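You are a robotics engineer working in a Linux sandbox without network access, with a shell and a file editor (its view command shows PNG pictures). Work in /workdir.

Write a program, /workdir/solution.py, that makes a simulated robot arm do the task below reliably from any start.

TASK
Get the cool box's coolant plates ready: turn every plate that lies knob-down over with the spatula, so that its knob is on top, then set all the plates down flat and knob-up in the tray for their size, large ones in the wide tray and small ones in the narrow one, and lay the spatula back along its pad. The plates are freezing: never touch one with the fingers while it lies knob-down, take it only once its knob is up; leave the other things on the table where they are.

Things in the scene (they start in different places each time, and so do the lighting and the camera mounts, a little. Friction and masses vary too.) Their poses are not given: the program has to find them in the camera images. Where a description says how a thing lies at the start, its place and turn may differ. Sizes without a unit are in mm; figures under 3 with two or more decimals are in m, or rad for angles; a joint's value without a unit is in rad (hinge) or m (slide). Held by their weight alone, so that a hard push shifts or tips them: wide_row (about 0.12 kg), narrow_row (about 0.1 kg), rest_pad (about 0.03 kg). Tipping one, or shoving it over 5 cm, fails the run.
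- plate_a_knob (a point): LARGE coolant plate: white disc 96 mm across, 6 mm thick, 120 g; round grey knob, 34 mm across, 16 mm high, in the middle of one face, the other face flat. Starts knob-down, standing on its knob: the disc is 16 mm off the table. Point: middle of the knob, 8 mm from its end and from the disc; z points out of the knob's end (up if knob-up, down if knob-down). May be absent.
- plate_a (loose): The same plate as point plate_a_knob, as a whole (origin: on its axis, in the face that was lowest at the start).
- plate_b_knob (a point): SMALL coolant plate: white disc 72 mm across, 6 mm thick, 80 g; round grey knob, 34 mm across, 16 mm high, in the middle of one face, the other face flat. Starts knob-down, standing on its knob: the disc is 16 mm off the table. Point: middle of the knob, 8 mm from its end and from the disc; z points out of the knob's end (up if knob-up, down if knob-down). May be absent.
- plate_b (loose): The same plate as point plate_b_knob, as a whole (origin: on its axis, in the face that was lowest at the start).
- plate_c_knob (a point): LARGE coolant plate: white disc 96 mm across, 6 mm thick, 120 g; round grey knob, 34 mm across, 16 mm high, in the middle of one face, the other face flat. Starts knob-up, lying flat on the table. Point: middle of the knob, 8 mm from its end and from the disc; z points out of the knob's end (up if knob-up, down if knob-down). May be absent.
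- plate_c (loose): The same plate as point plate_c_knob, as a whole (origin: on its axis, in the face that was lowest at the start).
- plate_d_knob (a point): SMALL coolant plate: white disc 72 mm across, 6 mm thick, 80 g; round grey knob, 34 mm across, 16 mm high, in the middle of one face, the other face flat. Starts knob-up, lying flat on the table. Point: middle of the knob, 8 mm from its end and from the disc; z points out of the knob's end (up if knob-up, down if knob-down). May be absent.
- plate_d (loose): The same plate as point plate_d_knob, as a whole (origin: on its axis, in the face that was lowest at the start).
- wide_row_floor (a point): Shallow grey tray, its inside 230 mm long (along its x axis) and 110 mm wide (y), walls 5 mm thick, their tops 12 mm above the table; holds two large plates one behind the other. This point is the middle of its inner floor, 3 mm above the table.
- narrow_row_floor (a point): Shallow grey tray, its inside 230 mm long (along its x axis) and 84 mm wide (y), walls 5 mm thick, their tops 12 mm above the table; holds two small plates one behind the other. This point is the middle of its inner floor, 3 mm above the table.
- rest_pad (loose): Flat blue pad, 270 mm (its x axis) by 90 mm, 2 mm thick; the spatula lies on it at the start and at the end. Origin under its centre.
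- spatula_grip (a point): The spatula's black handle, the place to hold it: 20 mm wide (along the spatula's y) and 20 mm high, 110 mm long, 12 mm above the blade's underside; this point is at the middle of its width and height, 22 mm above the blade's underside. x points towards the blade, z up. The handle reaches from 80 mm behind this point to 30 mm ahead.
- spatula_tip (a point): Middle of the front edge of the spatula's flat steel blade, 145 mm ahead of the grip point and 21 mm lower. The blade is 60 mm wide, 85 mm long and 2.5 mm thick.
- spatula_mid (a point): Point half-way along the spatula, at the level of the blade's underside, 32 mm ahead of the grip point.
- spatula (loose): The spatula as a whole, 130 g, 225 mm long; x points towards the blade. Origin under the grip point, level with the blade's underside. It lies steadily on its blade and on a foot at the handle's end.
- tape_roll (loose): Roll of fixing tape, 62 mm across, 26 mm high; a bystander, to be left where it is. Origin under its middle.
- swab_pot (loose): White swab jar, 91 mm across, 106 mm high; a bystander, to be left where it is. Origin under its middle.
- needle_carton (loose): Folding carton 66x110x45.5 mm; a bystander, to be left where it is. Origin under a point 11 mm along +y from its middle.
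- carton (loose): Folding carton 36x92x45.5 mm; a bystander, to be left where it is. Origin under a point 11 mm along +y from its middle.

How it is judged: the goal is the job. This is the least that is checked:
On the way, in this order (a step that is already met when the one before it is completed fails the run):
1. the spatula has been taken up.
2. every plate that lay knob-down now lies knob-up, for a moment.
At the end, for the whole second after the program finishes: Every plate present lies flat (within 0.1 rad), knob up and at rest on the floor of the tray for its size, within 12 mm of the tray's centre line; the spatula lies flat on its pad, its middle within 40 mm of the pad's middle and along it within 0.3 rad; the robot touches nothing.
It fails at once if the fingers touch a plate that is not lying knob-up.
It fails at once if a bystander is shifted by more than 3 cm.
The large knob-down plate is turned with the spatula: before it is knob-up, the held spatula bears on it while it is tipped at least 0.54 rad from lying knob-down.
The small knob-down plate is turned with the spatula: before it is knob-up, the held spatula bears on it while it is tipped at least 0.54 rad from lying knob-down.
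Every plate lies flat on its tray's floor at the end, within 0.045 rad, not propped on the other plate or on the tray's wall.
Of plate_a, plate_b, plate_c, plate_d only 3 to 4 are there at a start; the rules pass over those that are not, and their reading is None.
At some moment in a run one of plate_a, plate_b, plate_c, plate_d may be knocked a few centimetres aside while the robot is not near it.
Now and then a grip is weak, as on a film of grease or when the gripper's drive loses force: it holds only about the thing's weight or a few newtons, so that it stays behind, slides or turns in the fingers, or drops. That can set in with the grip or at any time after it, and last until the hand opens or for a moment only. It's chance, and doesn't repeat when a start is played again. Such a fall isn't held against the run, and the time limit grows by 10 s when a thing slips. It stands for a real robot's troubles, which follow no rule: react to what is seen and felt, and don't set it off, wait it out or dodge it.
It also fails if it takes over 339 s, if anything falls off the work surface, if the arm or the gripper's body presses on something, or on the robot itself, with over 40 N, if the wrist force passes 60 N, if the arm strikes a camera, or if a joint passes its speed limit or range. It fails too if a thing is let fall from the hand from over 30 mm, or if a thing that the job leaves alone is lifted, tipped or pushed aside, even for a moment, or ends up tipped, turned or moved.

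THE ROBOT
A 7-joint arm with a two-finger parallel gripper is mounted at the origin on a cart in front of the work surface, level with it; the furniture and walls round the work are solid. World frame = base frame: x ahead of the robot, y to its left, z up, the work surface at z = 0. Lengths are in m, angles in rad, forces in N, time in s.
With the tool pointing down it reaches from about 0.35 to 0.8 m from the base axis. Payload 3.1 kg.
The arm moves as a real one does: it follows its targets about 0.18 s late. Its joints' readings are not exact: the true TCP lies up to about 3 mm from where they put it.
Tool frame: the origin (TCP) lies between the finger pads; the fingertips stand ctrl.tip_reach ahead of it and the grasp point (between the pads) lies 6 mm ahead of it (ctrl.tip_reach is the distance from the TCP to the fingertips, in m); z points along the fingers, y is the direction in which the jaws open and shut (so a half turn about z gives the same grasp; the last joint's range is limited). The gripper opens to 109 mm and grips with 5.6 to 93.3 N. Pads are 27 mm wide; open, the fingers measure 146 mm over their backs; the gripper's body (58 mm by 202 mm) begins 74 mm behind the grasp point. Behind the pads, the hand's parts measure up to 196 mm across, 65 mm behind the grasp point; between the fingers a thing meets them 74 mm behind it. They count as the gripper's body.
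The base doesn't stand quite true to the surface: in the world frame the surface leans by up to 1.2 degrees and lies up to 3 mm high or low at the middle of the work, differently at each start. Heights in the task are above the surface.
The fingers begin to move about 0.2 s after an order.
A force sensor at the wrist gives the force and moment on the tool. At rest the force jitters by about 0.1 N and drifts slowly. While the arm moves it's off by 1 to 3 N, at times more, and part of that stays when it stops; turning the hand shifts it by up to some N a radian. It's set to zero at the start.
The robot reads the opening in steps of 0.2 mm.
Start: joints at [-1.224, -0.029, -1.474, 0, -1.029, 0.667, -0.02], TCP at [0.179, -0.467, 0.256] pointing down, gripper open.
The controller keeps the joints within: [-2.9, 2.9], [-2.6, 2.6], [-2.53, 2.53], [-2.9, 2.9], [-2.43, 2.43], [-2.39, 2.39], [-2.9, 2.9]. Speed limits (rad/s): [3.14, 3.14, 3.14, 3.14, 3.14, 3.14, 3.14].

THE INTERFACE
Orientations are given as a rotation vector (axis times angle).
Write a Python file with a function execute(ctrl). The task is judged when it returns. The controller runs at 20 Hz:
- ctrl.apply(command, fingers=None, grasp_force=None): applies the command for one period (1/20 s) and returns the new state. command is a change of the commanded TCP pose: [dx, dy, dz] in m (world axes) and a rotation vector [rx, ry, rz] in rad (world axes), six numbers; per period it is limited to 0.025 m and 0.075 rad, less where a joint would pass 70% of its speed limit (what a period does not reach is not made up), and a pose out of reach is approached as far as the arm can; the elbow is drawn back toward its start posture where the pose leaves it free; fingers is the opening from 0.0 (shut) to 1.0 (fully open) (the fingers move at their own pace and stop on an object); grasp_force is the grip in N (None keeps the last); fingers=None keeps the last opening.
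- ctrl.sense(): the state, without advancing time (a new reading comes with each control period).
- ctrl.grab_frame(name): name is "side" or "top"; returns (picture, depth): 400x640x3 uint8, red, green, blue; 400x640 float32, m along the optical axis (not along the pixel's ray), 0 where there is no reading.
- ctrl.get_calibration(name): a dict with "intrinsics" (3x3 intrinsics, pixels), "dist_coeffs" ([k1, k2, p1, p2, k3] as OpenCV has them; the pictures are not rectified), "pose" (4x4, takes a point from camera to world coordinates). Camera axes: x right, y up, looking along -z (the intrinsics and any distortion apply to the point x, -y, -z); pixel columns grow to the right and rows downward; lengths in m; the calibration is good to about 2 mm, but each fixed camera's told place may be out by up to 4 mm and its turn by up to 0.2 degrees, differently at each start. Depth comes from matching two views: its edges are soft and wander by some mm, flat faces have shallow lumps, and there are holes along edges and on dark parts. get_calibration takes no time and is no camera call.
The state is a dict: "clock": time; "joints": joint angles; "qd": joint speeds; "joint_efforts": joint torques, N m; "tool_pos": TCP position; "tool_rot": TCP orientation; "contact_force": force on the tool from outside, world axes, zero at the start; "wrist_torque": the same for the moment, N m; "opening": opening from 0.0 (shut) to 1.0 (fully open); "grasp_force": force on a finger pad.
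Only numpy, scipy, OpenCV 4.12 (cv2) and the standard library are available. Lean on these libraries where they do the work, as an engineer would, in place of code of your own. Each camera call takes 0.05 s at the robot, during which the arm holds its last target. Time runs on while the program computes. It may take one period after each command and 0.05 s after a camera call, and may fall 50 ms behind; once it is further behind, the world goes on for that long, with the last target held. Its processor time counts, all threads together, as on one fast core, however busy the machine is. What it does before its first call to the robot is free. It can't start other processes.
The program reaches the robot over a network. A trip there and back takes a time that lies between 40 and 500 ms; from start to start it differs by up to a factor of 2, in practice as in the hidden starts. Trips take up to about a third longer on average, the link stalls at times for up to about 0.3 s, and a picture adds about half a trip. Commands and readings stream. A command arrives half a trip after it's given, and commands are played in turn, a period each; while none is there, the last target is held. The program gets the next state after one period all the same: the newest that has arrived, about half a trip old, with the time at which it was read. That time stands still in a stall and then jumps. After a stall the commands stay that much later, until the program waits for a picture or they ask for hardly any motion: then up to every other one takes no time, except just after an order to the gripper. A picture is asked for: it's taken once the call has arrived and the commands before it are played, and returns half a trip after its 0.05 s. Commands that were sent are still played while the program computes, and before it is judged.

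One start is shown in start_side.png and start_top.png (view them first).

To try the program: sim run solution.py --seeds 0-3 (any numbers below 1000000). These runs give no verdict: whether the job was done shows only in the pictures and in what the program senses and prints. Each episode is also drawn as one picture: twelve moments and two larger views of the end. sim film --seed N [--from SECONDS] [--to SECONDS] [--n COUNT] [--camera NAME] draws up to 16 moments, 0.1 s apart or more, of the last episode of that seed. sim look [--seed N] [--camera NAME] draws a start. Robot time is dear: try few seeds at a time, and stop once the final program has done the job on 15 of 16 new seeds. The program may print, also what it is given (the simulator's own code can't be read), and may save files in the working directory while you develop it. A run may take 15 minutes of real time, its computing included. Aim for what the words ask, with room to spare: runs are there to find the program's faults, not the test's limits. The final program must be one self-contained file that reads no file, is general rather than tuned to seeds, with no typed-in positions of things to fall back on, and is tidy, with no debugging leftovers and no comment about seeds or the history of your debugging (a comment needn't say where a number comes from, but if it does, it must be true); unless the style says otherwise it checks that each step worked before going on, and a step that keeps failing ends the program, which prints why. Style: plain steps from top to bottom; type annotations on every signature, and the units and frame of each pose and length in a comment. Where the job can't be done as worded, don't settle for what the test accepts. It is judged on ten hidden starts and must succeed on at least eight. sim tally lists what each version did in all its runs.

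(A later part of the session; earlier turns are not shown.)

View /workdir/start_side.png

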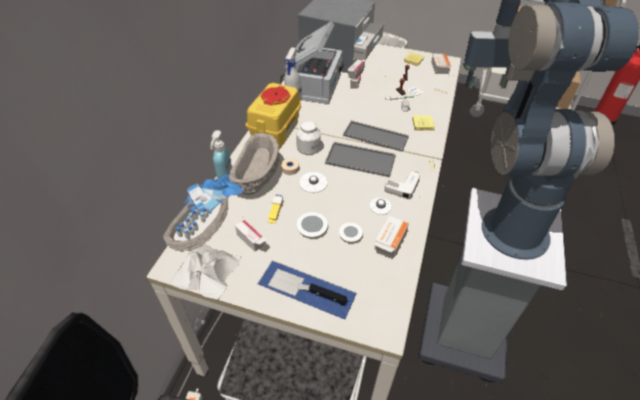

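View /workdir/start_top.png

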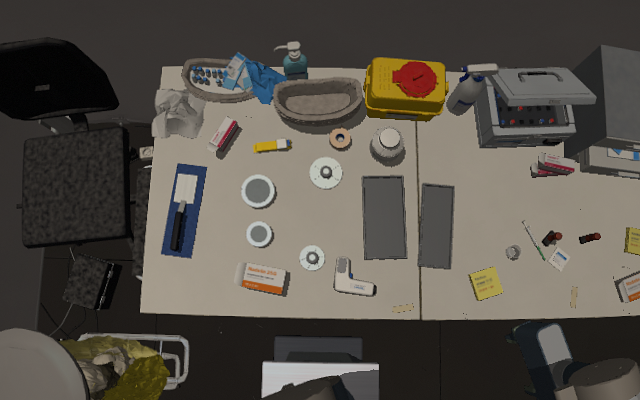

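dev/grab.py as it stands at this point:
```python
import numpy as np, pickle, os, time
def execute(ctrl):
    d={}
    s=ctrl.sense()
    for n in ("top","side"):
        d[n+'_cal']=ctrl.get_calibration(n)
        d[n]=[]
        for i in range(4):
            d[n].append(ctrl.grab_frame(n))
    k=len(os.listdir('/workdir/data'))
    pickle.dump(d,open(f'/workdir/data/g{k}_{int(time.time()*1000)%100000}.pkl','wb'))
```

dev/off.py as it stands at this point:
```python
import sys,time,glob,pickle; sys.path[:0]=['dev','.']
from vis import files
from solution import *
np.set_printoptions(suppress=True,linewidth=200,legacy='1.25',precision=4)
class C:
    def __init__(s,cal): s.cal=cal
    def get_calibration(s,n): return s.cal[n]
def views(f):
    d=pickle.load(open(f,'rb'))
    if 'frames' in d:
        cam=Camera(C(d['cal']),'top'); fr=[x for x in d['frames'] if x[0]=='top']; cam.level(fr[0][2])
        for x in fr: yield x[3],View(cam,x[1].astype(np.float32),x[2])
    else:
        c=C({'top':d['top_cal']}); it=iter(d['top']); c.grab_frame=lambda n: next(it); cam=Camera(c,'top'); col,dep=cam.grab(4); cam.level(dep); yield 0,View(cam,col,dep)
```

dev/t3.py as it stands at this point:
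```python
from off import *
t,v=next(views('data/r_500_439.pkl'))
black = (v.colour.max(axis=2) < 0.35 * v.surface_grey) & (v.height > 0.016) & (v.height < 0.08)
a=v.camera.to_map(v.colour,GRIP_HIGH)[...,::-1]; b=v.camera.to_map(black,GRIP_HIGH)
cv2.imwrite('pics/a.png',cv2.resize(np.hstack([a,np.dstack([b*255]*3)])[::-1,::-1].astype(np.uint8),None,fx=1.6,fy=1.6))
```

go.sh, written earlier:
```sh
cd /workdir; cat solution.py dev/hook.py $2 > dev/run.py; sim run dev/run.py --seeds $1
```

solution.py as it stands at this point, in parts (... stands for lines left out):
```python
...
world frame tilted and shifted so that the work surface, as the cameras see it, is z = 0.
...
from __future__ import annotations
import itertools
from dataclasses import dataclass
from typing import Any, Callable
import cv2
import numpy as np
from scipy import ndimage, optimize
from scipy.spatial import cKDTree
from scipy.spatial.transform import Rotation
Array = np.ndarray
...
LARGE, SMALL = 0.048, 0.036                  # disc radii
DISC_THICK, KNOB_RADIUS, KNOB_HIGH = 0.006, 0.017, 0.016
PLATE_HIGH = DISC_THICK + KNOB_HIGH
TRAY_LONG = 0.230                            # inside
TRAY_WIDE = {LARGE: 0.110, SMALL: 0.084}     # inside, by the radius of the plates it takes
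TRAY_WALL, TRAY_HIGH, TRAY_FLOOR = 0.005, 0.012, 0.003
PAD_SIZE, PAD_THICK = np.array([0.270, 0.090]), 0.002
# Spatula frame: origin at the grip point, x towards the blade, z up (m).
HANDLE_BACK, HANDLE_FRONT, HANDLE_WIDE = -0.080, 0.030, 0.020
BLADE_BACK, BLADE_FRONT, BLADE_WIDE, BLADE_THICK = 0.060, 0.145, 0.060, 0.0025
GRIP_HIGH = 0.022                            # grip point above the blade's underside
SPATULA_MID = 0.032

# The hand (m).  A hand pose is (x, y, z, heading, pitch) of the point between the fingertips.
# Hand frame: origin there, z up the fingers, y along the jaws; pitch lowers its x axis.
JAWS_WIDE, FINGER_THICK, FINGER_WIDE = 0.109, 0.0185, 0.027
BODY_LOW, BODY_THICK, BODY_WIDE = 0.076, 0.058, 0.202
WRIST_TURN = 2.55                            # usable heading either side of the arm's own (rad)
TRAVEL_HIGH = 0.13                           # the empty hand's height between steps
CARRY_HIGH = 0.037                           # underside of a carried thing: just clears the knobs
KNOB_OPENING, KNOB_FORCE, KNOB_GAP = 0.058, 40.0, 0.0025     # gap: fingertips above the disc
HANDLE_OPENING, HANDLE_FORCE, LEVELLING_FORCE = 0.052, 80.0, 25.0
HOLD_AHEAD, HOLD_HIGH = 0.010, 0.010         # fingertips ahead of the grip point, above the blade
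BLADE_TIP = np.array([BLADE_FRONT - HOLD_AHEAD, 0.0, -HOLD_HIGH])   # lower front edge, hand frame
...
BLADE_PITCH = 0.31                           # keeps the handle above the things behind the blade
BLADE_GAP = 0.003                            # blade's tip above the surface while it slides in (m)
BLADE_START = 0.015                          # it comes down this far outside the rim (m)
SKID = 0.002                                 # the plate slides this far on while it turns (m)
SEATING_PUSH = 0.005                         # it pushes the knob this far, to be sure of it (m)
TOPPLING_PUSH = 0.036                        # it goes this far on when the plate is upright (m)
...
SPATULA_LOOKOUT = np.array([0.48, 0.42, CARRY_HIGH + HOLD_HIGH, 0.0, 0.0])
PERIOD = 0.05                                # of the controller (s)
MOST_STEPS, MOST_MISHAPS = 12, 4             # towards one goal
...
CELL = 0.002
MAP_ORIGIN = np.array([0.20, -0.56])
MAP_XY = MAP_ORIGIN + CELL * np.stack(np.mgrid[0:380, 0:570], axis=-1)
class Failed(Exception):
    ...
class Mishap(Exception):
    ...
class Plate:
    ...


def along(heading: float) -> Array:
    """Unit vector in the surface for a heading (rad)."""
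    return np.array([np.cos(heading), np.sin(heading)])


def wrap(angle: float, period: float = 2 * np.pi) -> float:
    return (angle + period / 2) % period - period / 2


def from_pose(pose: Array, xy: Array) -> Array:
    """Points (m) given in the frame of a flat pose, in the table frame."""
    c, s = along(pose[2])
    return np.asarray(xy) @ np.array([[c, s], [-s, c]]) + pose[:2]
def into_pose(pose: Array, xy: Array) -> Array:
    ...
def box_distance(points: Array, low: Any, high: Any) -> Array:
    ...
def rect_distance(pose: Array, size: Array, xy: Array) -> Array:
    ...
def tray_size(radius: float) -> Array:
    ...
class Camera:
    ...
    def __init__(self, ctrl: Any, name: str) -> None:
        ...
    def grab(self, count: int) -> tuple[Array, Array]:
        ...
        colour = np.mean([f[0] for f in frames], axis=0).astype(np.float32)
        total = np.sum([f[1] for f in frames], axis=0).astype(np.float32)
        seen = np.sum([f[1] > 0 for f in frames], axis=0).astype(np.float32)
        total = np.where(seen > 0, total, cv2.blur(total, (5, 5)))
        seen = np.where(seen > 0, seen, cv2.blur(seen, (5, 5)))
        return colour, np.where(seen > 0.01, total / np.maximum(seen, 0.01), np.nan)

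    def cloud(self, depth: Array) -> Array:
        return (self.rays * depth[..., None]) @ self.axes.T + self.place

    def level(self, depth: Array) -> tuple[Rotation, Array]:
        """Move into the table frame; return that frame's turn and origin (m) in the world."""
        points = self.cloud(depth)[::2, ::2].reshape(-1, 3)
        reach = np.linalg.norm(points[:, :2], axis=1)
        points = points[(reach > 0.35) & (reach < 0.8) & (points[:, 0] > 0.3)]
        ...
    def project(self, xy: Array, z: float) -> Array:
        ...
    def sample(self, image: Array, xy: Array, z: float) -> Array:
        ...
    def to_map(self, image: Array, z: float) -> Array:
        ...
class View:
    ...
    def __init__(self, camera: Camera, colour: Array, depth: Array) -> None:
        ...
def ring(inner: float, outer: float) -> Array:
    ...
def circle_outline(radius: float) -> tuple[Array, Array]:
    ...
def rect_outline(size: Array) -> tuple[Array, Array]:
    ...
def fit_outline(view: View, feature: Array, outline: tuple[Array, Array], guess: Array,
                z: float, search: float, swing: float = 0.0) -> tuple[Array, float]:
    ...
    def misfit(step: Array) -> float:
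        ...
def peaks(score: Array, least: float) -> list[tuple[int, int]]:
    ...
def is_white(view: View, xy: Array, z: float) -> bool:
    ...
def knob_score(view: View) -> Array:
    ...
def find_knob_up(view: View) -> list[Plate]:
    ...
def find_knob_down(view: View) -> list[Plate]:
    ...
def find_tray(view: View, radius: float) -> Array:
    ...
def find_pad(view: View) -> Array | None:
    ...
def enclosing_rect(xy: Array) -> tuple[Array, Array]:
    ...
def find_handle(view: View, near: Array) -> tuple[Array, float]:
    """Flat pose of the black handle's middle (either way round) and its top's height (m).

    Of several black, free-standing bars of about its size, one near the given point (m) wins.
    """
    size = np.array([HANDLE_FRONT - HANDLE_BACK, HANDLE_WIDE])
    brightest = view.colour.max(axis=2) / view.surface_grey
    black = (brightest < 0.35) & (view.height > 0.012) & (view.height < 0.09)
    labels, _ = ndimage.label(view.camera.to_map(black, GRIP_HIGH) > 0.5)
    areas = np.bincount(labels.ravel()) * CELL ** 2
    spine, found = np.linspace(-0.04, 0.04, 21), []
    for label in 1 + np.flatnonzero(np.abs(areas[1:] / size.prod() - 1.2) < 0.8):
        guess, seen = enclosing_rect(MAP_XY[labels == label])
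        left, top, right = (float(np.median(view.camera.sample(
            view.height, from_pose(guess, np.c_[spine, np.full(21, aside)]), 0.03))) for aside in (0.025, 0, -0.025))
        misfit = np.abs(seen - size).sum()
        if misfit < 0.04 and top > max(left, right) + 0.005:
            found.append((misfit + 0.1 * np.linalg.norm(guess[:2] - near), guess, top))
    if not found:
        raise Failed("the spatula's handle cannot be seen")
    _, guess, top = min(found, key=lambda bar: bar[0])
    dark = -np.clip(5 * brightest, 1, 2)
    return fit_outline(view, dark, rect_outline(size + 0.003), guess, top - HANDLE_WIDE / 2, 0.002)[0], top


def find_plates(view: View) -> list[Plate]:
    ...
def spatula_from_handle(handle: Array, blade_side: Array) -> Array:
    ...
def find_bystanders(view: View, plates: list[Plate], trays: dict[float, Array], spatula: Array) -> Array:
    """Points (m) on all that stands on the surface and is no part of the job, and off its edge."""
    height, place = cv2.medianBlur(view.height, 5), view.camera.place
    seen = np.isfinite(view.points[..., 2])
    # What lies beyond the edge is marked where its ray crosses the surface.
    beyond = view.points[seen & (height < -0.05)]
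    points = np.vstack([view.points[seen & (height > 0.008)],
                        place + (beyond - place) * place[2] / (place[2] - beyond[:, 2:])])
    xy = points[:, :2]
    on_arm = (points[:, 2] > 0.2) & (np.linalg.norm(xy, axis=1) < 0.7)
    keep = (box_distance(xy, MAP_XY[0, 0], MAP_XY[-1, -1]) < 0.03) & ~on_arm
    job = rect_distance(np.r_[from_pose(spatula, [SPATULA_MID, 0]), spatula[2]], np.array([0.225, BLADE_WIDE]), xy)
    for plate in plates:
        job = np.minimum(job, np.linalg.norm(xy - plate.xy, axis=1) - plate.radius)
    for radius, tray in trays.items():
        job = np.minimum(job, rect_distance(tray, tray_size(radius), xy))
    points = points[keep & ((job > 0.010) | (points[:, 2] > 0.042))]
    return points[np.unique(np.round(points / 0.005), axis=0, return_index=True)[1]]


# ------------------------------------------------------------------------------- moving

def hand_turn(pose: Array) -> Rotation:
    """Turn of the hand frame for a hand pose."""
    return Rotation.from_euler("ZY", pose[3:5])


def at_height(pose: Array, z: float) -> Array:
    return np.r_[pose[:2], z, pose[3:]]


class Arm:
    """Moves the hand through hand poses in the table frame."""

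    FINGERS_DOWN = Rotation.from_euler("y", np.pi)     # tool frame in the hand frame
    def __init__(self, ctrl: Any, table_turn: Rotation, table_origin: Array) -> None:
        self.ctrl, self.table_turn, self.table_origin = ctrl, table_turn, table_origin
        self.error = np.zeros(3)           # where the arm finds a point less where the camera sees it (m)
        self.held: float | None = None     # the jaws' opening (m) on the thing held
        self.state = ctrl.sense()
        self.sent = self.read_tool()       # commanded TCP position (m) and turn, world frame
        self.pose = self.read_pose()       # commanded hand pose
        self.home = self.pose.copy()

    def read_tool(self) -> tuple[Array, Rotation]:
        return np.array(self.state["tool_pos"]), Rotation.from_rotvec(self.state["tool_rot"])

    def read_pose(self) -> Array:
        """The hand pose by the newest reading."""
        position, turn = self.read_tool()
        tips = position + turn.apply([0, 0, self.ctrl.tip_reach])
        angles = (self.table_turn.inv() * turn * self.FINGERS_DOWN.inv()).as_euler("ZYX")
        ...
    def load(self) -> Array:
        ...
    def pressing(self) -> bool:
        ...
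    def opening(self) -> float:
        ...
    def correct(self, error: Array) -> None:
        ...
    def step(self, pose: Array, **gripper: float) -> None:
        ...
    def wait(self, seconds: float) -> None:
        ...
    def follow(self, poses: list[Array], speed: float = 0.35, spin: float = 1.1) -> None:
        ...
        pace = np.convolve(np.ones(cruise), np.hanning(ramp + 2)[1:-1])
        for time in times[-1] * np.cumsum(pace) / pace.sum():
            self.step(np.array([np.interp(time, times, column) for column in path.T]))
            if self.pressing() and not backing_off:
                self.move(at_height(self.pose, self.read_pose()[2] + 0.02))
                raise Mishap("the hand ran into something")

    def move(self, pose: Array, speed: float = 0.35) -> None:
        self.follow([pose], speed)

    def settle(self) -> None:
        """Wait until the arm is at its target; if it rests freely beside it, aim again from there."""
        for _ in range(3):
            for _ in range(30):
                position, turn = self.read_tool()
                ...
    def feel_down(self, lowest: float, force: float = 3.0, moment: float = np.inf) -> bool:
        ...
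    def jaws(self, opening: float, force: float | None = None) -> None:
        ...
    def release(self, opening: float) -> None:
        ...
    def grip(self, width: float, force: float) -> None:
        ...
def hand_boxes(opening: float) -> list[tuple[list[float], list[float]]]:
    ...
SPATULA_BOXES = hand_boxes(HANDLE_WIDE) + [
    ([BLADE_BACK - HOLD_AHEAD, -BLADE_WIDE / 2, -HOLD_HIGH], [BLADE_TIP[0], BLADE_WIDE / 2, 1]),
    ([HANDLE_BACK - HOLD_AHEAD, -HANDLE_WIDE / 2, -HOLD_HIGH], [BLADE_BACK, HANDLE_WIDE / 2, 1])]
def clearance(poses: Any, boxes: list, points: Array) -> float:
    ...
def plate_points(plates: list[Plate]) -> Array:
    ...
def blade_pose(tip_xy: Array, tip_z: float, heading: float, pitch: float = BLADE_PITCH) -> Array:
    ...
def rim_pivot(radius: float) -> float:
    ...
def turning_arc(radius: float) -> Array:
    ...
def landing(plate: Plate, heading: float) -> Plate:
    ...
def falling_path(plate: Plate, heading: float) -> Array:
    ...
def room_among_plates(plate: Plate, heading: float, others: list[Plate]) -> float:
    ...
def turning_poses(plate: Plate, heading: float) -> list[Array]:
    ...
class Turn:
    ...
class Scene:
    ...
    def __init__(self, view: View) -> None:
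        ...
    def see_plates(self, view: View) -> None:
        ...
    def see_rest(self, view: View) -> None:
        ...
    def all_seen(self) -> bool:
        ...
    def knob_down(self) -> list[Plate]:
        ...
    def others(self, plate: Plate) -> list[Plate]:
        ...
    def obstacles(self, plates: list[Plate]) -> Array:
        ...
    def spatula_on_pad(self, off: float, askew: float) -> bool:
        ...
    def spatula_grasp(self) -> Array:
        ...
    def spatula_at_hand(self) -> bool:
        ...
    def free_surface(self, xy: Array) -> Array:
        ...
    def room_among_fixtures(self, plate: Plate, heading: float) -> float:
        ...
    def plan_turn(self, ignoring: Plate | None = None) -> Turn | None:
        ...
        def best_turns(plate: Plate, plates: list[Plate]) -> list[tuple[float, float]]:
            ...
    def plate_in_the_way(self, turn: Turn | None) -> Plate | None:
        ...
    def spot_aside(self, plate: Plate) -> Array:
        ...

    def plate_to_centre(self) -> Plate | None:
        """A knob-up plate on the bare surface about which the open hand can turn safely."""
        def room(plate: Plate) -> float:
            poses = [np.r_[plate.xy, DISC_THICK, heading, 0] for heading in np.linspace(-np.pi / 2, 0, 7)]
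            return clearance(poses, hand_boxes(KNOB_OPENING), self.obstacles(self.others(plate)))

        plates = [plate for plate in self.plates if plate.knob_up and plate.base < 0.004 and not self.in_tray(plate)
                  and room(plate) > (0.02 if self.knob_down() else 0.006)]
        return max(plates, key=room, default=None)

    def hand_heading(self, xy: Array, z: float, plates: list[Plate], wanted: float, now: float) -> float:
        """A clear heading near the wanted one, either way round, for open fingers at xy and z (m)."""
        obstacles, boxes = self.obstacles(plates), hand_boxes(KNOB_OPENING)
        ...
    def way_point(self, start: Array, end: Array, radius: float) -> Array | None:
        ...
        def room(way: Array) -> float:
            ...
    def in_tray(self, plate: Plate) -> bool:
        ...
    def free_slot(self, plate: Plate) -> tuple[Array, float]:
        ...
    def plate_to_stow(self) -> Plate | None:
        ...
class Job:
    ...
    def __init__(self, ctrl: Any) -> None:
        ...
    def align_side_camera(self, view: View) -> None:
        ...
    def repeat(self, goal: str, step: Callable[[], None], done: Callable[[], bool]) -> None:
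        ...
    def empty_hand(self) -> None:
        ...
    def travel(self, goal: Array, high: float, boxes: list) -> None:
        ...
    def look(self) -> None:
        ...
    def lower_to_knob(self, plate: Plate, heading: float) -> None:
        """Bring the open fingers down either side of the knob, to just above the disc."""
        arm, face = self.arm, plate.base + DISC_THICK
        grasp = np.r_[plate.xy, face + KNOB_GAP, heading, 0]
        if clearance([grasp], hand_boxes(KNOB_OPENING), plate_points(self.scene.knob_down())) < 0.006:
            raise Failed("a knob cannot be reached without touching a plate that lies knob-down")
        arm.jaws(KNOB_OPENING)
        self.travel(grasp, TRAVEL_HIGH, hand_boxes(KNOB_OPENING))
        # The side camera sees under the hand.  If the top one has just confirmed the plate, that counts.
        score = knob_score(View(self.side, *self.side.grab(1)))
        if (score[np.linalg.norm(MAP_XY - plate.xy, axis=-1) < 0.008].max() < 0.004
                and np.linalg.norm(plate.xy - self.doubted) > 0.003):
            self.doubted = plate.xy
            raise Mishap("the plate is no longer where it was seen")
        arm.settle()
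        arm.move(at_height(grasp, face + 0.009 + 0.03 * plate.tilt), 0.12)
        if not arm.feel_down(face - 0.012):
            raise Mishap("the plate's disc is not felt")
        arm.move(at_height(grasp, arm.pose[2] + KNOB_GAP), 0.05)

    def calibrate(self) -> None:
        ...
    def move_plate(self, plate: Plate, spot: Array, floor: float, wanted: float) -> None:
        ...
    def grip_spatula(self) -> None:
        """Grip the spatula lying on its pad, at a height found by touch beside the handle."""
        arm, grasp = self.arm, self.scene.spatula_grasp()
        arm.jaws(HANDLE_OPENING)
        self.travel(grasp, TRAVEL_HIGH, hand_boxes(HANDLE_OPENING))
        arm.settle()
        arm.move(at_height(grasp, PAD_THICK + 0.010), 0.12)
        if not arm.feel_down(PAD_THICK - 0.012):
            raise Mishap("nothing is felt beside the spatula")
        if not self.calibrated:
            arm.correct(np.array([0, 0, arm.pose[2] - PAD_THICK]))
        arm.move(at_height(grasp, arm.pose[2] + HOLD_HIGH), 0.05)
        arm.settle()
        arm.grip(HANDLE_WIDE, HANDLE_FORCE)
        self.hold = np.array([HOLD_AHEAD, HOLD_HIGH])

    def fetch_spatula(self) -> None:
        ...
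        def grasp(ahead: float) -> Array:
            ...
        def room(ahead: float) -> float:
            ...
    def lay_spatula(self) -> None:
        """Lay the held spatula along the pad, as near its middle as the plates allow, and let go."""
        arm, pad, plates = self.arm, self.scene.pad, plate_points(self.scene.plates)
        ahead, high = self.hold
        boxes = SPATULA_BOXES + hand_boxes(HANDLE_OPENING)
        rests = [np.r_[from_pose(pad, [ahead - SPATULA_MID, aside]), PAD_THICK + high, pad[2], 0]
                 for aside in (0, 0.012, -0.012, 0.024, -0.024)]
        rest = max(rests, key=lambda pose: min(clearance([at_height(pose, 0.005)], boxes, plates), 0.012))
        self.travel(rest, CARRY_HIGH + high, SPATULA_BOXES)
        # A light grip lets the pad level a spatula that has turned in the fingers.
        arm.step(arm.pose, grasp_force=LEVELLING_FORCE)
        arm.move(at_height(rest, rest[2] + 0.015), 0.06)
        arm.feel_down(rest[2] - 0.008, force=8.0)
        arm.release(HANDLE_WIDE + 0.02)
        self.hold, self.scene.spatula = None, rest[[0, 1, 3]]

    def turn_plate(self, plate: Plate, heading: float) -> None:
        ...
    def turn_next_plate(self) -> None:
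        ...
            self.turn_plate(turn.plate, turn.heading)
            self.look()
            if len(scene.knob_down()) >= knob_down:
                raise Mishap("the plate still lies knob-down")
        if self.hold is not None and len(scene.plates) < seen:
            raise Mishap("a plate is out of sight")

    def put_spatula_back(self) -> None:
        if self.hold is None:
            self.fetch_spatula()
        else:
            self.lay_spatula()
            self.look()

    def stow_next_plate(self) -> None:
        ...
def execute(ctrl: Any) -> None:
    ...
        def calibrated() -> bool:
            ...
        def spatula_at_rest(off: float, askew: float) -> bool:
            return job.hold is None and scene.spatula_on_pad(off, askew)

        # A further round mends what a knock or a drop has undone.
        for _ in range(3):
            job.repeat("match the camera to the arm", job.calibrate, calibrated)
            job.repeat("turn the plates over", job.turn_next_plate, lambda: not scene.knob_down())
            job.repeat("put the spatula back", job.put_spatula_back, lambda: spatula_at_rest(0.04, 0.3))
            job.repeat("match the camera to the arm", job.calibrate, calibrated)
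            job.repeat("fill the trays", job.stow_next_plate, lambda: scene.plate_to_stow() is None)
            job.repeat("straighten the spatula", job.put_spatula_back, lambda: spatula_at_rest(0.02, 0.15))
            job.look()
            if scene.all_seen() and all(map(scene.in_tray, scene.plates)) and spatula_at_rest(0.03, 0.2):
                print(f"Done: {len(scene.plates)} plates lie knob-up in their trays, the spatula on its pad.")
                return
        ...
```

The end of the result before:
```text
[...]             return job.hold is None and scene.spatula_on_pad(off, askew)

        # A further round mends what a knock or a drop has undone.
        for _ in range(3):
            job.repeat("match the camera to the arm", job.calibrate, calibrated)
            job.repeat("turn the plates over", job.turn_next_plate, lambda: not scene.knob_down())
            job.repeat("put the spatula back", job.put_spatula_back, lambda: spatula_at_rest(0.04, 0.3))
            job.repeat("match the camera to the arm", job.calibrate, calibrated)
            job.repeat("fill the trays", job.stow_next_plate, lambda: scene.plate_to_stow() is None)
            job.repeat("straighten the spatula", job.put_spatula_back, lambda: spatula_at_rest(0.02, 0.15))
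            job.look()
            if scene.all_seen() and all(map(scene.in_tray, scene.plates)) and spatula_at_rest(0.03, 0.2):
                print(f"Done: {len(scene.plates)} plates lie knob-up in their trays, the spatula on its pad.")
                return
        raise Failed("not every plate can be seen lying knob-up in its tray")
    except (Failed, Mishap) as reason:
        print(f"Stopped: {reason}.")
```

```bash
cd /workdir; python3 - <<'E'
s=open('solution.py').read()
def rep(a,b):
    global s
    assert s.count(a)==1,(s.count(a),a); s=s.replace(a,b)
rep("arm.move(at_height(rest, rest[2] + 0.015), 0.06)","arm.move(at_height(rest, rest[2] + 0.024), 0.06)")
rep("""    job = rect_distance(np.r_[from_pose(spatula, [SPATULA_MID, 0]), spatula[2]], np.array([0.225, BLADE_WIDE]), xy)
""","""    job = box_distance(into_pose(spatula, xy), [HANDLE_BACK, -BLADE_WIDE / 2], [BLADE_FRONT, BLADE_WIDE / 2])
""")
rep("    points = points[keep & ((job > 0.010) | (points[:, 2] > 0.042))]\n","    taller = points[:, 2] > 0.042      # than any of the job's things\n    points = points[keep & ((job > 0.010) | taller)]\n")
rep("""        left, top, right = (float(np.median(view.camera.sample(
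            view.height, from_pose(guess, np.c_[spine, np.full(21, aside)]), 0.03))) for aside in (0.025, 0, -0.025))
""","""        lines = [from_pose(guess, np.c_[spine, np.full(21, aside)]) for aside in (0.025, 0, -0.025)]
        left, top, right = np.median(view.camera.sample(view.height, np.array(lines), 0.03), axis=1)
""")
rep("""        plates = [plate for plate in self.plates if plate.knob_up and plate.base < 0.004 and not self.in_tray(plate)
                  and room(plate)""","""        plates = [plate for plate in self.plates if plate.knob_up and plate.base < 0.004
                  and not self.in_tray(plate) and room(plate)""")
rep("""# where the arm finds a point less where the camera sees it (m)""","""# a point by the arm's readings minus the same by the camera (m)""")
rep("""def at_height(pose: Array, z: float) -> Array:
""",'''def at_height(pose: Array, z: float) -> Array:
    """The same hand pose with the fingertips at height z (m)."""
''')
rep("""    def read_tool(self) -> tuple[Array, Rotation]:
""",'''    def read_tool(self) -> tuple[Array, Rotation]:
        """TCP position (m) and turn in the world frame by the newest reading."""
''')
rep("""    def move(self, pose: Array, speed: float = 0.35) -> None:
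""",'''    def move(self, pose: Array, speed: float = 0.35) -> None:
        """Go straight to a hand pose at a speed (m/s)."""
''')
rep("""    def cloud(self, depth: Array) -> Array:
""",'''    def cloud(self, depth: Array) -> Array:
        """The point (m) that each pixel sees, in the frame of the camera's pose."""
''')
rep("""def wrap(angle: float, period: float = 2 * np.pi) -> float:
""",'''def wrap(angle: float, period: float = 2 * np.pi) -> float:
    """An angle (rad) brought to within half a period of zero."""
''')
rep("""    def put_spatula_back(self) -> None:
""",'''    def put_spatula_back(self) -> None:
        """Bring the spatula to its pad, from the hand or from where it lies."""
''')
rep("""                print(f"Done: {len(scene.plates)} plates lie knob-up in their trays, the spatula on its pad.")
""","""                off = max(abs(into_pose(scene.trays[p.radius], p.xy)[1]) for p in scene.plates)
                print(f"Done: {len(scene.plates)} plates lie knob-up in their trays, at most "
                      f"{off * 1000:.1f} mm off the centre line; the spatula lies on its pad.")
""")
rep("SPATULA_MID = 0.032\n","SPATULA_MID = 0.032                          # x of the point half-way along it\n")
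open('solution.py','w').write(s)
E
cat > dev/endchk.py <<'E'

_ex3=execute
def execute(ctrl):
    _ex3(ctrl); a=G['job'].arm; a.wait(1); print('end err',(a.read_pose()-a.pose)*1e3,a.load())
E
time bash dev/go.sh 0,13,14,15 dev/endchk.py | grep -v -e ' plan \['
```

```text
seed 0: ran (148.12 s, 7.68 s of it while the program computed)
  peaks (forces smoothed over 0.04 s; joint_speed as a share of its limit): {'wrist_N': 18.88, 'joint_speed': 0.39}
  printed:
    1.2 see S^(493,12) L^(610,75) Lv(613,178) spat [-12.   6.] 0.08 h35 pad [522. 424.]
    tag 522_424
    21.8 see S^(495,15) L^(610,75) Lv(613,178) spat [-12.   6.] 0.08 h34 pad [522. 424.]
    21.8 cal [ -2.2723  -2.671  -10.4925]
    21.8 plan None (0.048, 0.6, -5, array([706., 242.]))
    43.3 see S^(495,15) L^(381,-109) Lv(613,178) spat [-12.   6.] 0.08 h34 pad [522. 424.]
    43.3 plan None (0.048, 1.2, 38, array([654., 283.]))
    56.2 see S^(495,15) L^(381,-109) Lv(564,186) 
    56.2 plan None (0.048, 1.0, 38, array([625., 281.]))
    56.2 turn
    70.3 see S^(495,15) L^(619,276) L^(381,-109) 
    81.8 see S^(495,15) L^(619,276) L^(381,-109) spat [ 1. -4.] -0.01 h35 pad [522. 423.]
    101.4 see L^(619,276) L^(381,-109) S[-50.3,0.2] spat [ 1. -4.] -0.00 h35 pad [522. 423.]
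    123.3 see S[-50.3,0.2] L[-54.7,3.1] L^(381,-109) spat [ 1. -4.] -0.00 h35 pad [522. 423.]
    142.5 see S[-50.1,-0.0] L[52.5,-0.2] L[-54.8,3.2] spat [ 1. -4.] -0.00 h34 pad [522. 423.]
    144.4 see S[-50.4,0.2] L[52.4,0.0] L[-54.8,3.2] spat [ 1. -4.] -0.00 h33 pad [522. 423.]
    Done: 3 plates lie knob-up in their trays, at most 3.2 mm off the centre line; the spatula lies on its pad.
    touches -4.5 6.1 8.7 2.4 -0.3t 12.1 5.9 10.9 6.0 11.3 6.8 11.1
    qmax [1.23 0.77 2.07 0.2  1.28 0.84 2.04]
    end err [-0.0729 -0.0057 -0.0256  0.0599  0.0202] [-0.1165  0.4493 -0.1824  0.0145  0.016   0.0009]
seed 13: ran (137.75 s, 7.33 s of it while the program computed)
  peaks (forces smoothed over 0.04 s; joint_speed as a share of its limit): {'wrist_N': 16.16, 'joint_speed': 0.42}
  printed:
    1.0 see S^(700,19) Lv(613,170) Sv(499,249) spat [-1.  4.] 0.01 h35 pad [547. 341.]
    tag 547_341
    1.0 plan None (0.036, -1.6, 23, array([496., 158.]))
    16.1 see S^(700,19) Lv(613,170) Sv(499,249) 
    16.1 plan None (0.036, -1.6, 24, array([496., 158.]))
    16.1 turn
    29.7 see S^(496,169) S^(700,19) Lv(613,170) 
    29.7 plan None (0.048, -1.7, 23, array([598.,  58.]))
    29.7 turn
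    43.4 see S^(496,169) S^(700,19) L^(600,65) 
    54.5 see S^(700,19) S^(496,169) L^(608,110) spat [-3.  0.] -0.00 h35 pad [547. 341.]
    72.4 see S^(496,169) S^(700,19) L^(610,111) spat [ 0. -0.] -0.01 h34 pad [547. 341.]
    72.4 cal [-1.8016 -0.9809 -4.9784]
    92.9 see S^(700,19) S[-50.6,-0.4] L^(609,111) spat [ 0. -0.] -0.01 h35 pad [547. 341.]
    113.1 see S[-50.7,-0.4] S[48.9,0.5] L^(609,111) spat [ 1. -0.] -0.01 h35 pad [547. 341.]
    132.4 see L[-53.7,0.8] S[49.2,0.3] S[-50.6,-0.6] spat [-3.  0.] -0.00 h35 pad [547. 341.]
    134.1 see S[-50.6,-0.5] S[48.8,0.6] L[-53.6,0.7] spat [-3.  0.] -0.00 h34 pad [547. 341.]
    Done: 3 plates lie knob-up in their trays, at most 0.7 mm off the centre line; the spatula lies on its pad.
    touches -2.5 0.0t -2.4t 11.8 5.6 5.9 10.4 5.0 9.8 6.0 11.6
    qmax [1.22 0.85 1.91 0.31 1.24 0.91 2.44]
    end err [-0.1171 -0.1109 -0.0642  0.0019  0.1093] [ 0.2723  0.2887 -0.3438  0.0055 -0.0119  0.0058]
seed 14: ran (128.82 s, 6.01 s of it while the program computed)
  peaks (forces smoothed over 0.04 s; joint_speed as a share of its limit): {'wrist_N': 17.6, 'joint_speed': 0.34}
  printed:
    1.3 see S^(517,-38) L^(637,23) Sv(556,197) spat [ 5. -3.] -0.05 h35 pad [568. 372.]
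    tag 568_372
    20.8 see S^(517,-38) L^(636,29) Sv(556,198) spat [ 5. -3.] -0.05 h33 pad [568. 372.]
    20.8 cal [ 0.9551 -5.5373  2.5672]
    20.8 plan None (0.036, -1.8, 38, array([535., 109.]))
    34.2 see L^(636,29) S^(517,-38) Sv(556,198) 
    34.2 plan None (0.036, -1.8, 38, array([535., 109.]))
    34.2 turn
    48.0 see S^(494,-18) L^(636,29) S^(541,111) 
    60.0 see S^(494,-18) L^(636,29) S^(541,111) spat [-0.  1.] -0.01 h33 pad [568. 372.]
    80.6 see S[-49.8,-2.1] L^(636,29) S^(541,111) spat [-0.  1.] -0.01 h34 pad [568. 372.]
    101.2 see S[-49.8,-2.1] S^(541,111) L[-53.1,-1.1] spat [1. 1.] -0.01 h35 pad [568. 372.]
    122.9 see S[50.9,-1.8] S[-49.7,-2.0] L[-53.0,-1.2] spat [1. 1.] -0.01 h34 pad [568. 372.]
    124.9 see S[50.6,-1.4] S[-49.8,-2.1] L[-53.1,-1.0] spat [-0.  1.] -0.01 h34 pad [568. 372.]
    Done: 3 plates lie knob-up in their trays, at most 2.1 mm off the centre line; the spatula lies on its pad.
    touches 8.6 2.3 -1.1t 12.5 5.8 10.3 6.0 11.3 5.7 10.4
    qmax [1.23 0.8  1.91 0.28 1.23 0.85 2.35]
    end err [ 0.0039  0.035  -0.0101 -0.0186  0.0483] [-0.1642  0.0125 -0.3638 -0.0001  0.0025 -0.0139]
seed 15: ran (140.36 s, 7.59 s of it while the program computed)
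  peaks (forces smoothed over 0.04 s; joint_speed as a share of its limit): {'wrist_N': 16.73, 'joint_speed': 0.41}
  printed:
    1.1 see S^(675,-60) Lv(497,225) Sv(573,142) spat [12. -8.] -0.01 h33 pad [516. 435.]
    tag 516_435
    1.1 plan None (0.036, 0.8, 34, array([636., 207.]))
    16.6 see S^(675,-60) Lv(497,225) Sv(573,142) 
    16.6 plan None (0.036, 0.8, 34, array([636., 207.]))
    16.6 turn
    31.0 see S^(636,208) S^(675,-60) Lv(497,225) 
    31.0 plan None (0.048, -1.2, 36, array([538., 119.]))
    31.0 turn
    43.9 see S^(637,208) L^(534,125) S^(718,-85) 
    55.1 see S^(718,-85) S^(637,208) L^(534,124) spat [0. 2.] -0.01 h33 pad [516. 435.]
    72.7 see S^(637,208) S^(718,-85) L^(536,128) spat [1. 2.] -0.01 h32 pad [516. 435.]
    72.7 cal [-1.2971 -3.4101 -4.0261]
    93.8 see S^(718,-85) S[-51.5,-0.7] L^(536,128) spat [1. 2.] -0.01 h32 pad [516. 435.]
    114.2 see S[47.2,-1.1] S[-51.9,-0.5] L^(536,128) spat [1. 2.] -0.01 h32 pad [516. 435.]
    134.8 see S[47.2,-1.1] S[-51.7,-0.6] L[-55.6,0.4] spat [1. 3.] -0.01 h32 pad [516. 435.]
    136.7 see S[47.4,-1.3] S[-51.8,-0.6] L[-55.6,0.2] spat [0. 2.] -0.01 h33 pad [516. 435.]
    Done: 3 plates lie knob-up in their trays, at most 1.3 mm off the centre line; the spatula lies on its pad.
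    touches -2.6 -1.1t -1.7t 11.7 6.6 5.4 10.7 5.6 10.6 6.0 11.5
    qmax [1.23 0.82 1.97 0.34 1.29 0.87 1.93]
    end err [-0.1162 -0.0907 -0.0969 -0.0518  0.1001] [ 0.3687  0.1337  0.1224 -0.0139  0.0178 -0.0132]
seed 0 drawn, picture: /workdir/pics/film_36_0.png
seed 13 drawn, picture: /workdir/pics/film_36_13.png
seed 14 drawn, picture: /workdir/pics/film_36_14.png
seed 15 drawn, picture: /workdir/pics/film_36_15.png
4 run

real	3m22.716s
user	0m0.041s
sys	0m0.014s
```

```bash
cd /workdir; python3 - <<'E'
s=open('solution.py').read()
def rep(a,b):
    global s
    assert s.count(a)==1,(s.count(a),a); s=s.replace(a,b)
rep("feel_down(face - 0.012)","feel_down(face - 0.020)")
rep("feel_down(PAD_THICK - 0.012)","feel_down(PAD_THICK - 0.020)")
open('solution.py','w').write(s)
E
md5sum solution.py; sim run solution.py --seeds 100-103; sim run solution.py --seeds 104-107
```

```text
daf77f6db7463cecfd1ea6bf7a9000af  solution.py
seed 100: ran (2.28 s, 0.12 s of it while the program computed)
  peaks (forces smoothed over 0.04 s; joint_speed as a share of its limit): {'wrist_N': 0.67, 'joint_speed': 0.0}
  printed:
    Stopped: the spatula's handle cannot be seen.
seed 101: ran (208.43 s, 16.69 s of it while the program computed)
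  peaks (forces smoothed over 0.04 s; joint_speed as a share of its limit): {'wrist_N': 22.09, 'joint_speed': 0.37}
  printed:
    Done: 4 plates lie knob-up in their trays, at most 1.8 mm off the centre line; the spatula lies on its pad.
seed 102: ran (148.32 s, 7.05 s of it while the program computed)
  peaks (forces smoothed over 0.04 s; joint_speed as a share of its limit): {'wrist_N': 19.82, 'joint_speed': 0.45}
  printed:
    Done: 3 plates lie knob-up in their trays, at most 1.2 mm off the centre line; the spatula lies on its pad.
seed 103: ran (171.12 s, 9.75 s of it while the program computed)
  peaks (forces smoothed over 0.04 s; joint_speed as a share of its limit): {'wrist_N': 16.25, 'joint_speed': 0.45}
  printed:
    While trying to turn the plates over: the blade does not meet the surface.
    Done: 3 plates lie knob-up in their trays, at most 1.2 mm off the centre line; the spatula lies on its pad.
seed 101 drawn, picture: /workdir/pics/film_40_101.png
seed 102 drawn, picture: /workdir/pics/film_40_102.png
seed 103 drawn, picture: /workdir/pics/film_40_103.png
4 run
seed 104: ran (126.46 s, 5.82 s of it while the program computed)
  peaks (forces smoothed over 0.04 s; joint_speed as a share of its limit): {'wrist_N': 16.72, 'joint_speed': 0.41}
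  printed:
    Done: 3 plates lie knob-up in their trays, at most 1.6 mm off the centre line; the spatula lies on its pad.
seed 105: ran (182.38 s, 16.59 s of it while the program computed)
  peaks (forces smoothed over 0.04 s; joint_speed as a share of its limit): {'wrist_N': 18.76, 'joint_speed': 0.36}
  printed:
    Done: 4 plates lie knob-up in their trays, at most 1.7 mm off the centre line; the spatula lies on its pad.
seed 106: ran (144.19 s, 7.24 s of it while the program computed)
  peaks (forces smoothed over 0.04 s; joint_speed as a share of its limit): {'wrist_N': 16.08, 'joint_speed': 0.43}
  printed:
    Done: 3 plates lie knob-up in their trays, at most 1.7 mm off the centre line; the spatula lies on its pad.
seed 107: ran (138.65 s, 10.07 s of it while the program computed)
  peaks (forces smoothed over 0.04 s; joint_speed as a share of its limit): {'wrist_N': 16.55, 'joint_speed': 0.38}
  printed:
    Done: 3 plates lie knob-up in their trays, at most 1.8 mm off the centre line; the spatula lies on its pad.
seed 104 drawn, picture: /workdir/pics/film_44_104.png
seed 105 drawn, picture: /workdir/pics/film_44_105.png
seed 106 drawn, picture: /workdir/pics/film_44_106.png
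seed 107 drawn, picture: /workdir/pics/film_44_107.png
4 run
```

```bash
cd /workdir; sim run dev/grab.py --seeds 100 | tail -1; ls -t data | head -1;  sim run dev/grab.py --seeds 200-239 | tail -1
cat > dev/t8.py <<'E'
from off import *
from multiprocessing import Pool
import traceback
def one(f):
    v=next(views(f))[1]
    try: sc=Scene(v)
    except Failed as e: return f[14:],'FAIL',str(e),round(v.surface_grey)
    sp=np.c_[np.linspace(-.07,.02,20),np.zeros(20)]
    b=np.percentile(v.camera.sample(v.colour.max(2),from_pose(sc.spatula,sp),.03),80)/v.surface_grey
    o=[''.join(sorted(('L' if p.radius==LARGE else 'S')+('^' if p.knob_up else 'v') for p in sc.plates)),sc.spatula_at_hand(),round(v.surface_grey),round(b,2),[round(float(np.linalg.norm(sc.trays[LARGE][:2]-sc.trays[SMALL][:2])),2)]]
    while sc.knob_down() and len(o)<11:
        T=sc.plan_turn(); b=sc.plate_in_the_way(T)
        if b is not None:
            try: b.xy=sc.spot_aside(b); o.append('aside'); continue
            except Failed: o.append('NOSPOT'); break
        if T is None: o.append('NONE'); break
        o.append(round(T.room*1e3)); sc.plates=sc.others(T.plate)+[landing(T.plate,T.heading)]
    return (f[14:],*o)
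for r in Pool(4).imap(one,files[12:]): print(*r)
E
OMP_NUM_THREADS=1 python3 dev/t8.py
```

```text
1 run
g29_66550.pkl
40 run
g29_66550.pkl FAIL the spatula's handle cannot be seen 152
g30_76872.pkl LvS^Sv True 132 0.16 [0.16] 21 21
g31_76930.pkl L^S^Sv True 134 0.14 [0.17] 38
g32_77469.pkl L^LvS^Sv True 127 0.16 [0.15] aside 29 29
g33_79657.pkl L^LvS^Sv True 130 0.18 [0.15] 26 28
g34_87484.pkl LvS^Sv True 128 0.12 [0.15] 11 11
g35_88405.pkl LvS^Sv True 150 0.15 [0.17] -6 -6
g36_89255.pkl L^S^Sv True 139 0.29 [0.13] 13
g37_92932.pkl L^LvS^Sv True 132 0.12 [0.17] aside 21 21
g38_98502.pkl L^LvS^Sv True 124 0.26 [0.13] -6 aside -3
g39_470.pkl L^LvSv True 150 0.24 [0.15] 30 30
g40_1421.pkl L^LvS^Sv True 130 0.24 [0.2] aside 19 19
g41_4952.pkl LvS^Sv True 143 0.15 [0.18] 26 26
g42_9524.pkl LvS^Sv True 132 0.22 [0.17] 7 7
g43_12560.pkl L^LvS^Sv True 134 0.33 [0.18] -6 -6
g44_13366.pkl LvS^Sv True 146 0.33 [0.19] 13 13
g45_15861.pkl L^LvS^Sv True 141 0.22 [0.21] 16 17
g46_20529.pkl L^LvS^ True 141 0.16 [0.18] 18
g47_24222.pkl L^LvS^Sv True 138 0.25 [0.18] aside 37 38
g48_27495.pkl L^LvSv True 134 0.14 [0.14] 18 18
g49_29462.pkl L^LvS^Sv True 136 0.29 [0.22] 35 35
g50_31418.pkl LvS^Sv True 149 0.34 [0.23] -2 aside 6
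g51_35532.pkl L^LvS^Sv True 127 0.34 [0.15] 10 10
g52_39030.pkl L^LvS^Sv True 123 0.35 [0.15] 22 21
g53_41269.pkl L^S^Sv True 144 0.14 [0.13] 33
g54_42630.pkl L^LvSv True 137 0.37 [0.17] 10 10
g55_46334.pkl L^LvS^Sv True 129 0.22 [0.14] aside 15 15
g56_50346.pkl LvS^Sv True 139 0.33 [0.12] 10 10
g57_51685.pkl LvS^Sv True 130 0.28 [0.13] 26 26
g58_53754.pkl L^LvS^ True 138 0.31 [0.13] aside 5
g59_56783.pkl L^LvS^Sv True 146 0.21 [0.15] aside 12 15
g60_61287.pkl L^LvS^Sv True 142 0.18 [0.19] 8 8
g61_63268.pkl L^LvS^Sv True 145 0.29 [0.15] 14 14
g62_64361.pkl L^LvS^Sv True 149 0.23 [0.17] 4 4
g63_69779.pkl L^LvSv True 132 0.11 [0.21] -5 -5
g64_73306.pkl LvS^Sv True 138 0.15 [0.22] 31 31
g65_74986.pkl L^LvS^Sv True 123 0.31 [0.25] 16 16
g66_78081.pkl L^LvS^ True 151 0.23 [0.16] 7
g67_80545.pkl L^LvS^ True 138 0.2 [0.18] aside 14
g68_83073.pkl L^LvSv True 120 0.17 [0.15] 24 37
g69_85494.pkl L^LvS^ True 149 0.22 [0.14] aside 27
```

```bash
cd /workdir; cat > dev/t3.py <<'E'
from off import *
rows=[]
for k in (12,37,35,26):
    t,v=next(views(files[k])); b=v.colour.max(axis=2)/v.surface_grey
    a=v.camera.to_map(v.colour,GRIP_HIGH)[...,::-1]; ims=[a]
    for th in (.35,.5,.6): ims.append(np.dstack([v.camera.to_map((b<th)&(v.height>0.012)&(v.height<0.09),GRIP_HIGH)*255]*3))
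    rows.append(np.hstack([i[70:240,420:540][::-1,::-1] for i in ims]))
    if k==12: print((v.camera.to_map(b,.03)[110:165:6,455:505]*100).astype(int))
cv2.imwrite('pics/a.png',cv2.resize(np.vstack([np.hstack(rows[:2]),np.hstack(rows[2:])]).astype(np.uint8),None,fx=2,fy=2))
E
python3 dev/t3.py
```

View /workdir/pics/a.png

```text
[[ 61  63  64  63  61  63  63  64  64  50  39  33  34  31  29  29  33  37  41  39  37  36  34  32  40  53  61  62  62  63  62  62  61  61  60  60  60  60  61  69  93 104 109 107 107 107 107 107 107
  107]
 [ 62  62  63  62  60  59  60  61  61  61  51  41  36  35  31  29  30  34  37  40  38  37  35  34  33  42  57  61  61  59  58  57  58  59  59  59  58  58  59  63  73  94 105 108 107 107 107 107 107
  107]
 [ 61  60  60  62  63  63  62  60  60  59  53  46  40  35  32  30  29  30  34  38  39  38  37  35  34  33  41  61  61  61  60  60  60  61  61  60  59  59  59  63  74  96 105 108 107 107 107 107 107
  107]
 [ 62  63  62  61  61  61  60  60  61  61  61  49  43  39  35  32  30  29  30  35  38  38  38  37  36  34  34  40  60  61  59  58  59  59  59  60  59  59  58  60  72  90 106 109 108 107 107 107 107
  107]
 [ 61  63  62  62  61  62  62  62  61  61  61  62  50  43  39  37  33  30  29  31  35  39  38  37  36  35  34  34  38  56  59  58  57  57  57  58  59  59  58  58  63  77  99 106 108 107 107 107 107
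  107]
 [ 62  62  61  60  60  61  61  62  62  63  64  64  63  52  43  39  36  33  30  29  31  35  39  38  37  36  35  33  36  44  58  63  62  62  61  61  60  61  61  60  62  76  94 108 108 108 107 107 107
  107]
 [ 61  61  61  60  59  59  59  59  60  61  61  61  61  60  59  52  40  36  33  30  29  31  35  38  38  37  36  35  33  34  47  59  64  62  60  60  60  62  62  62  61  73  91 110 108 107 107 107 107
  107]
 [ 61  61  62  63  63  63  63  64  65  65  65  64  64  63  63  63  60  48  39  34  32  59  66  61  59  60  61  59  59  59  60  61  61  60  59  60  61  62  62  60  58  59  77  95 109 108 107 107 107
  107]
 [ 59  59  60  61  64  63  62  60  61  61  61  62  62  62  62  63  63  62  50  40  45  83  88  88  87  87  86  85  78  67  59  58  61  62  61  60  59  59  60  60  60  63  76  93 110 108 108 107 107
  107]
 [ 63  62  61  60  60  59  60  61  63  63  61  59  57  57  58  59  59  60  61  56  55  57  79  86  87  87  86  87  92  92  86  77  74  75  84 104 103 102  99  88  74  64  72  96 111 108 108 107 107
  107]]
```

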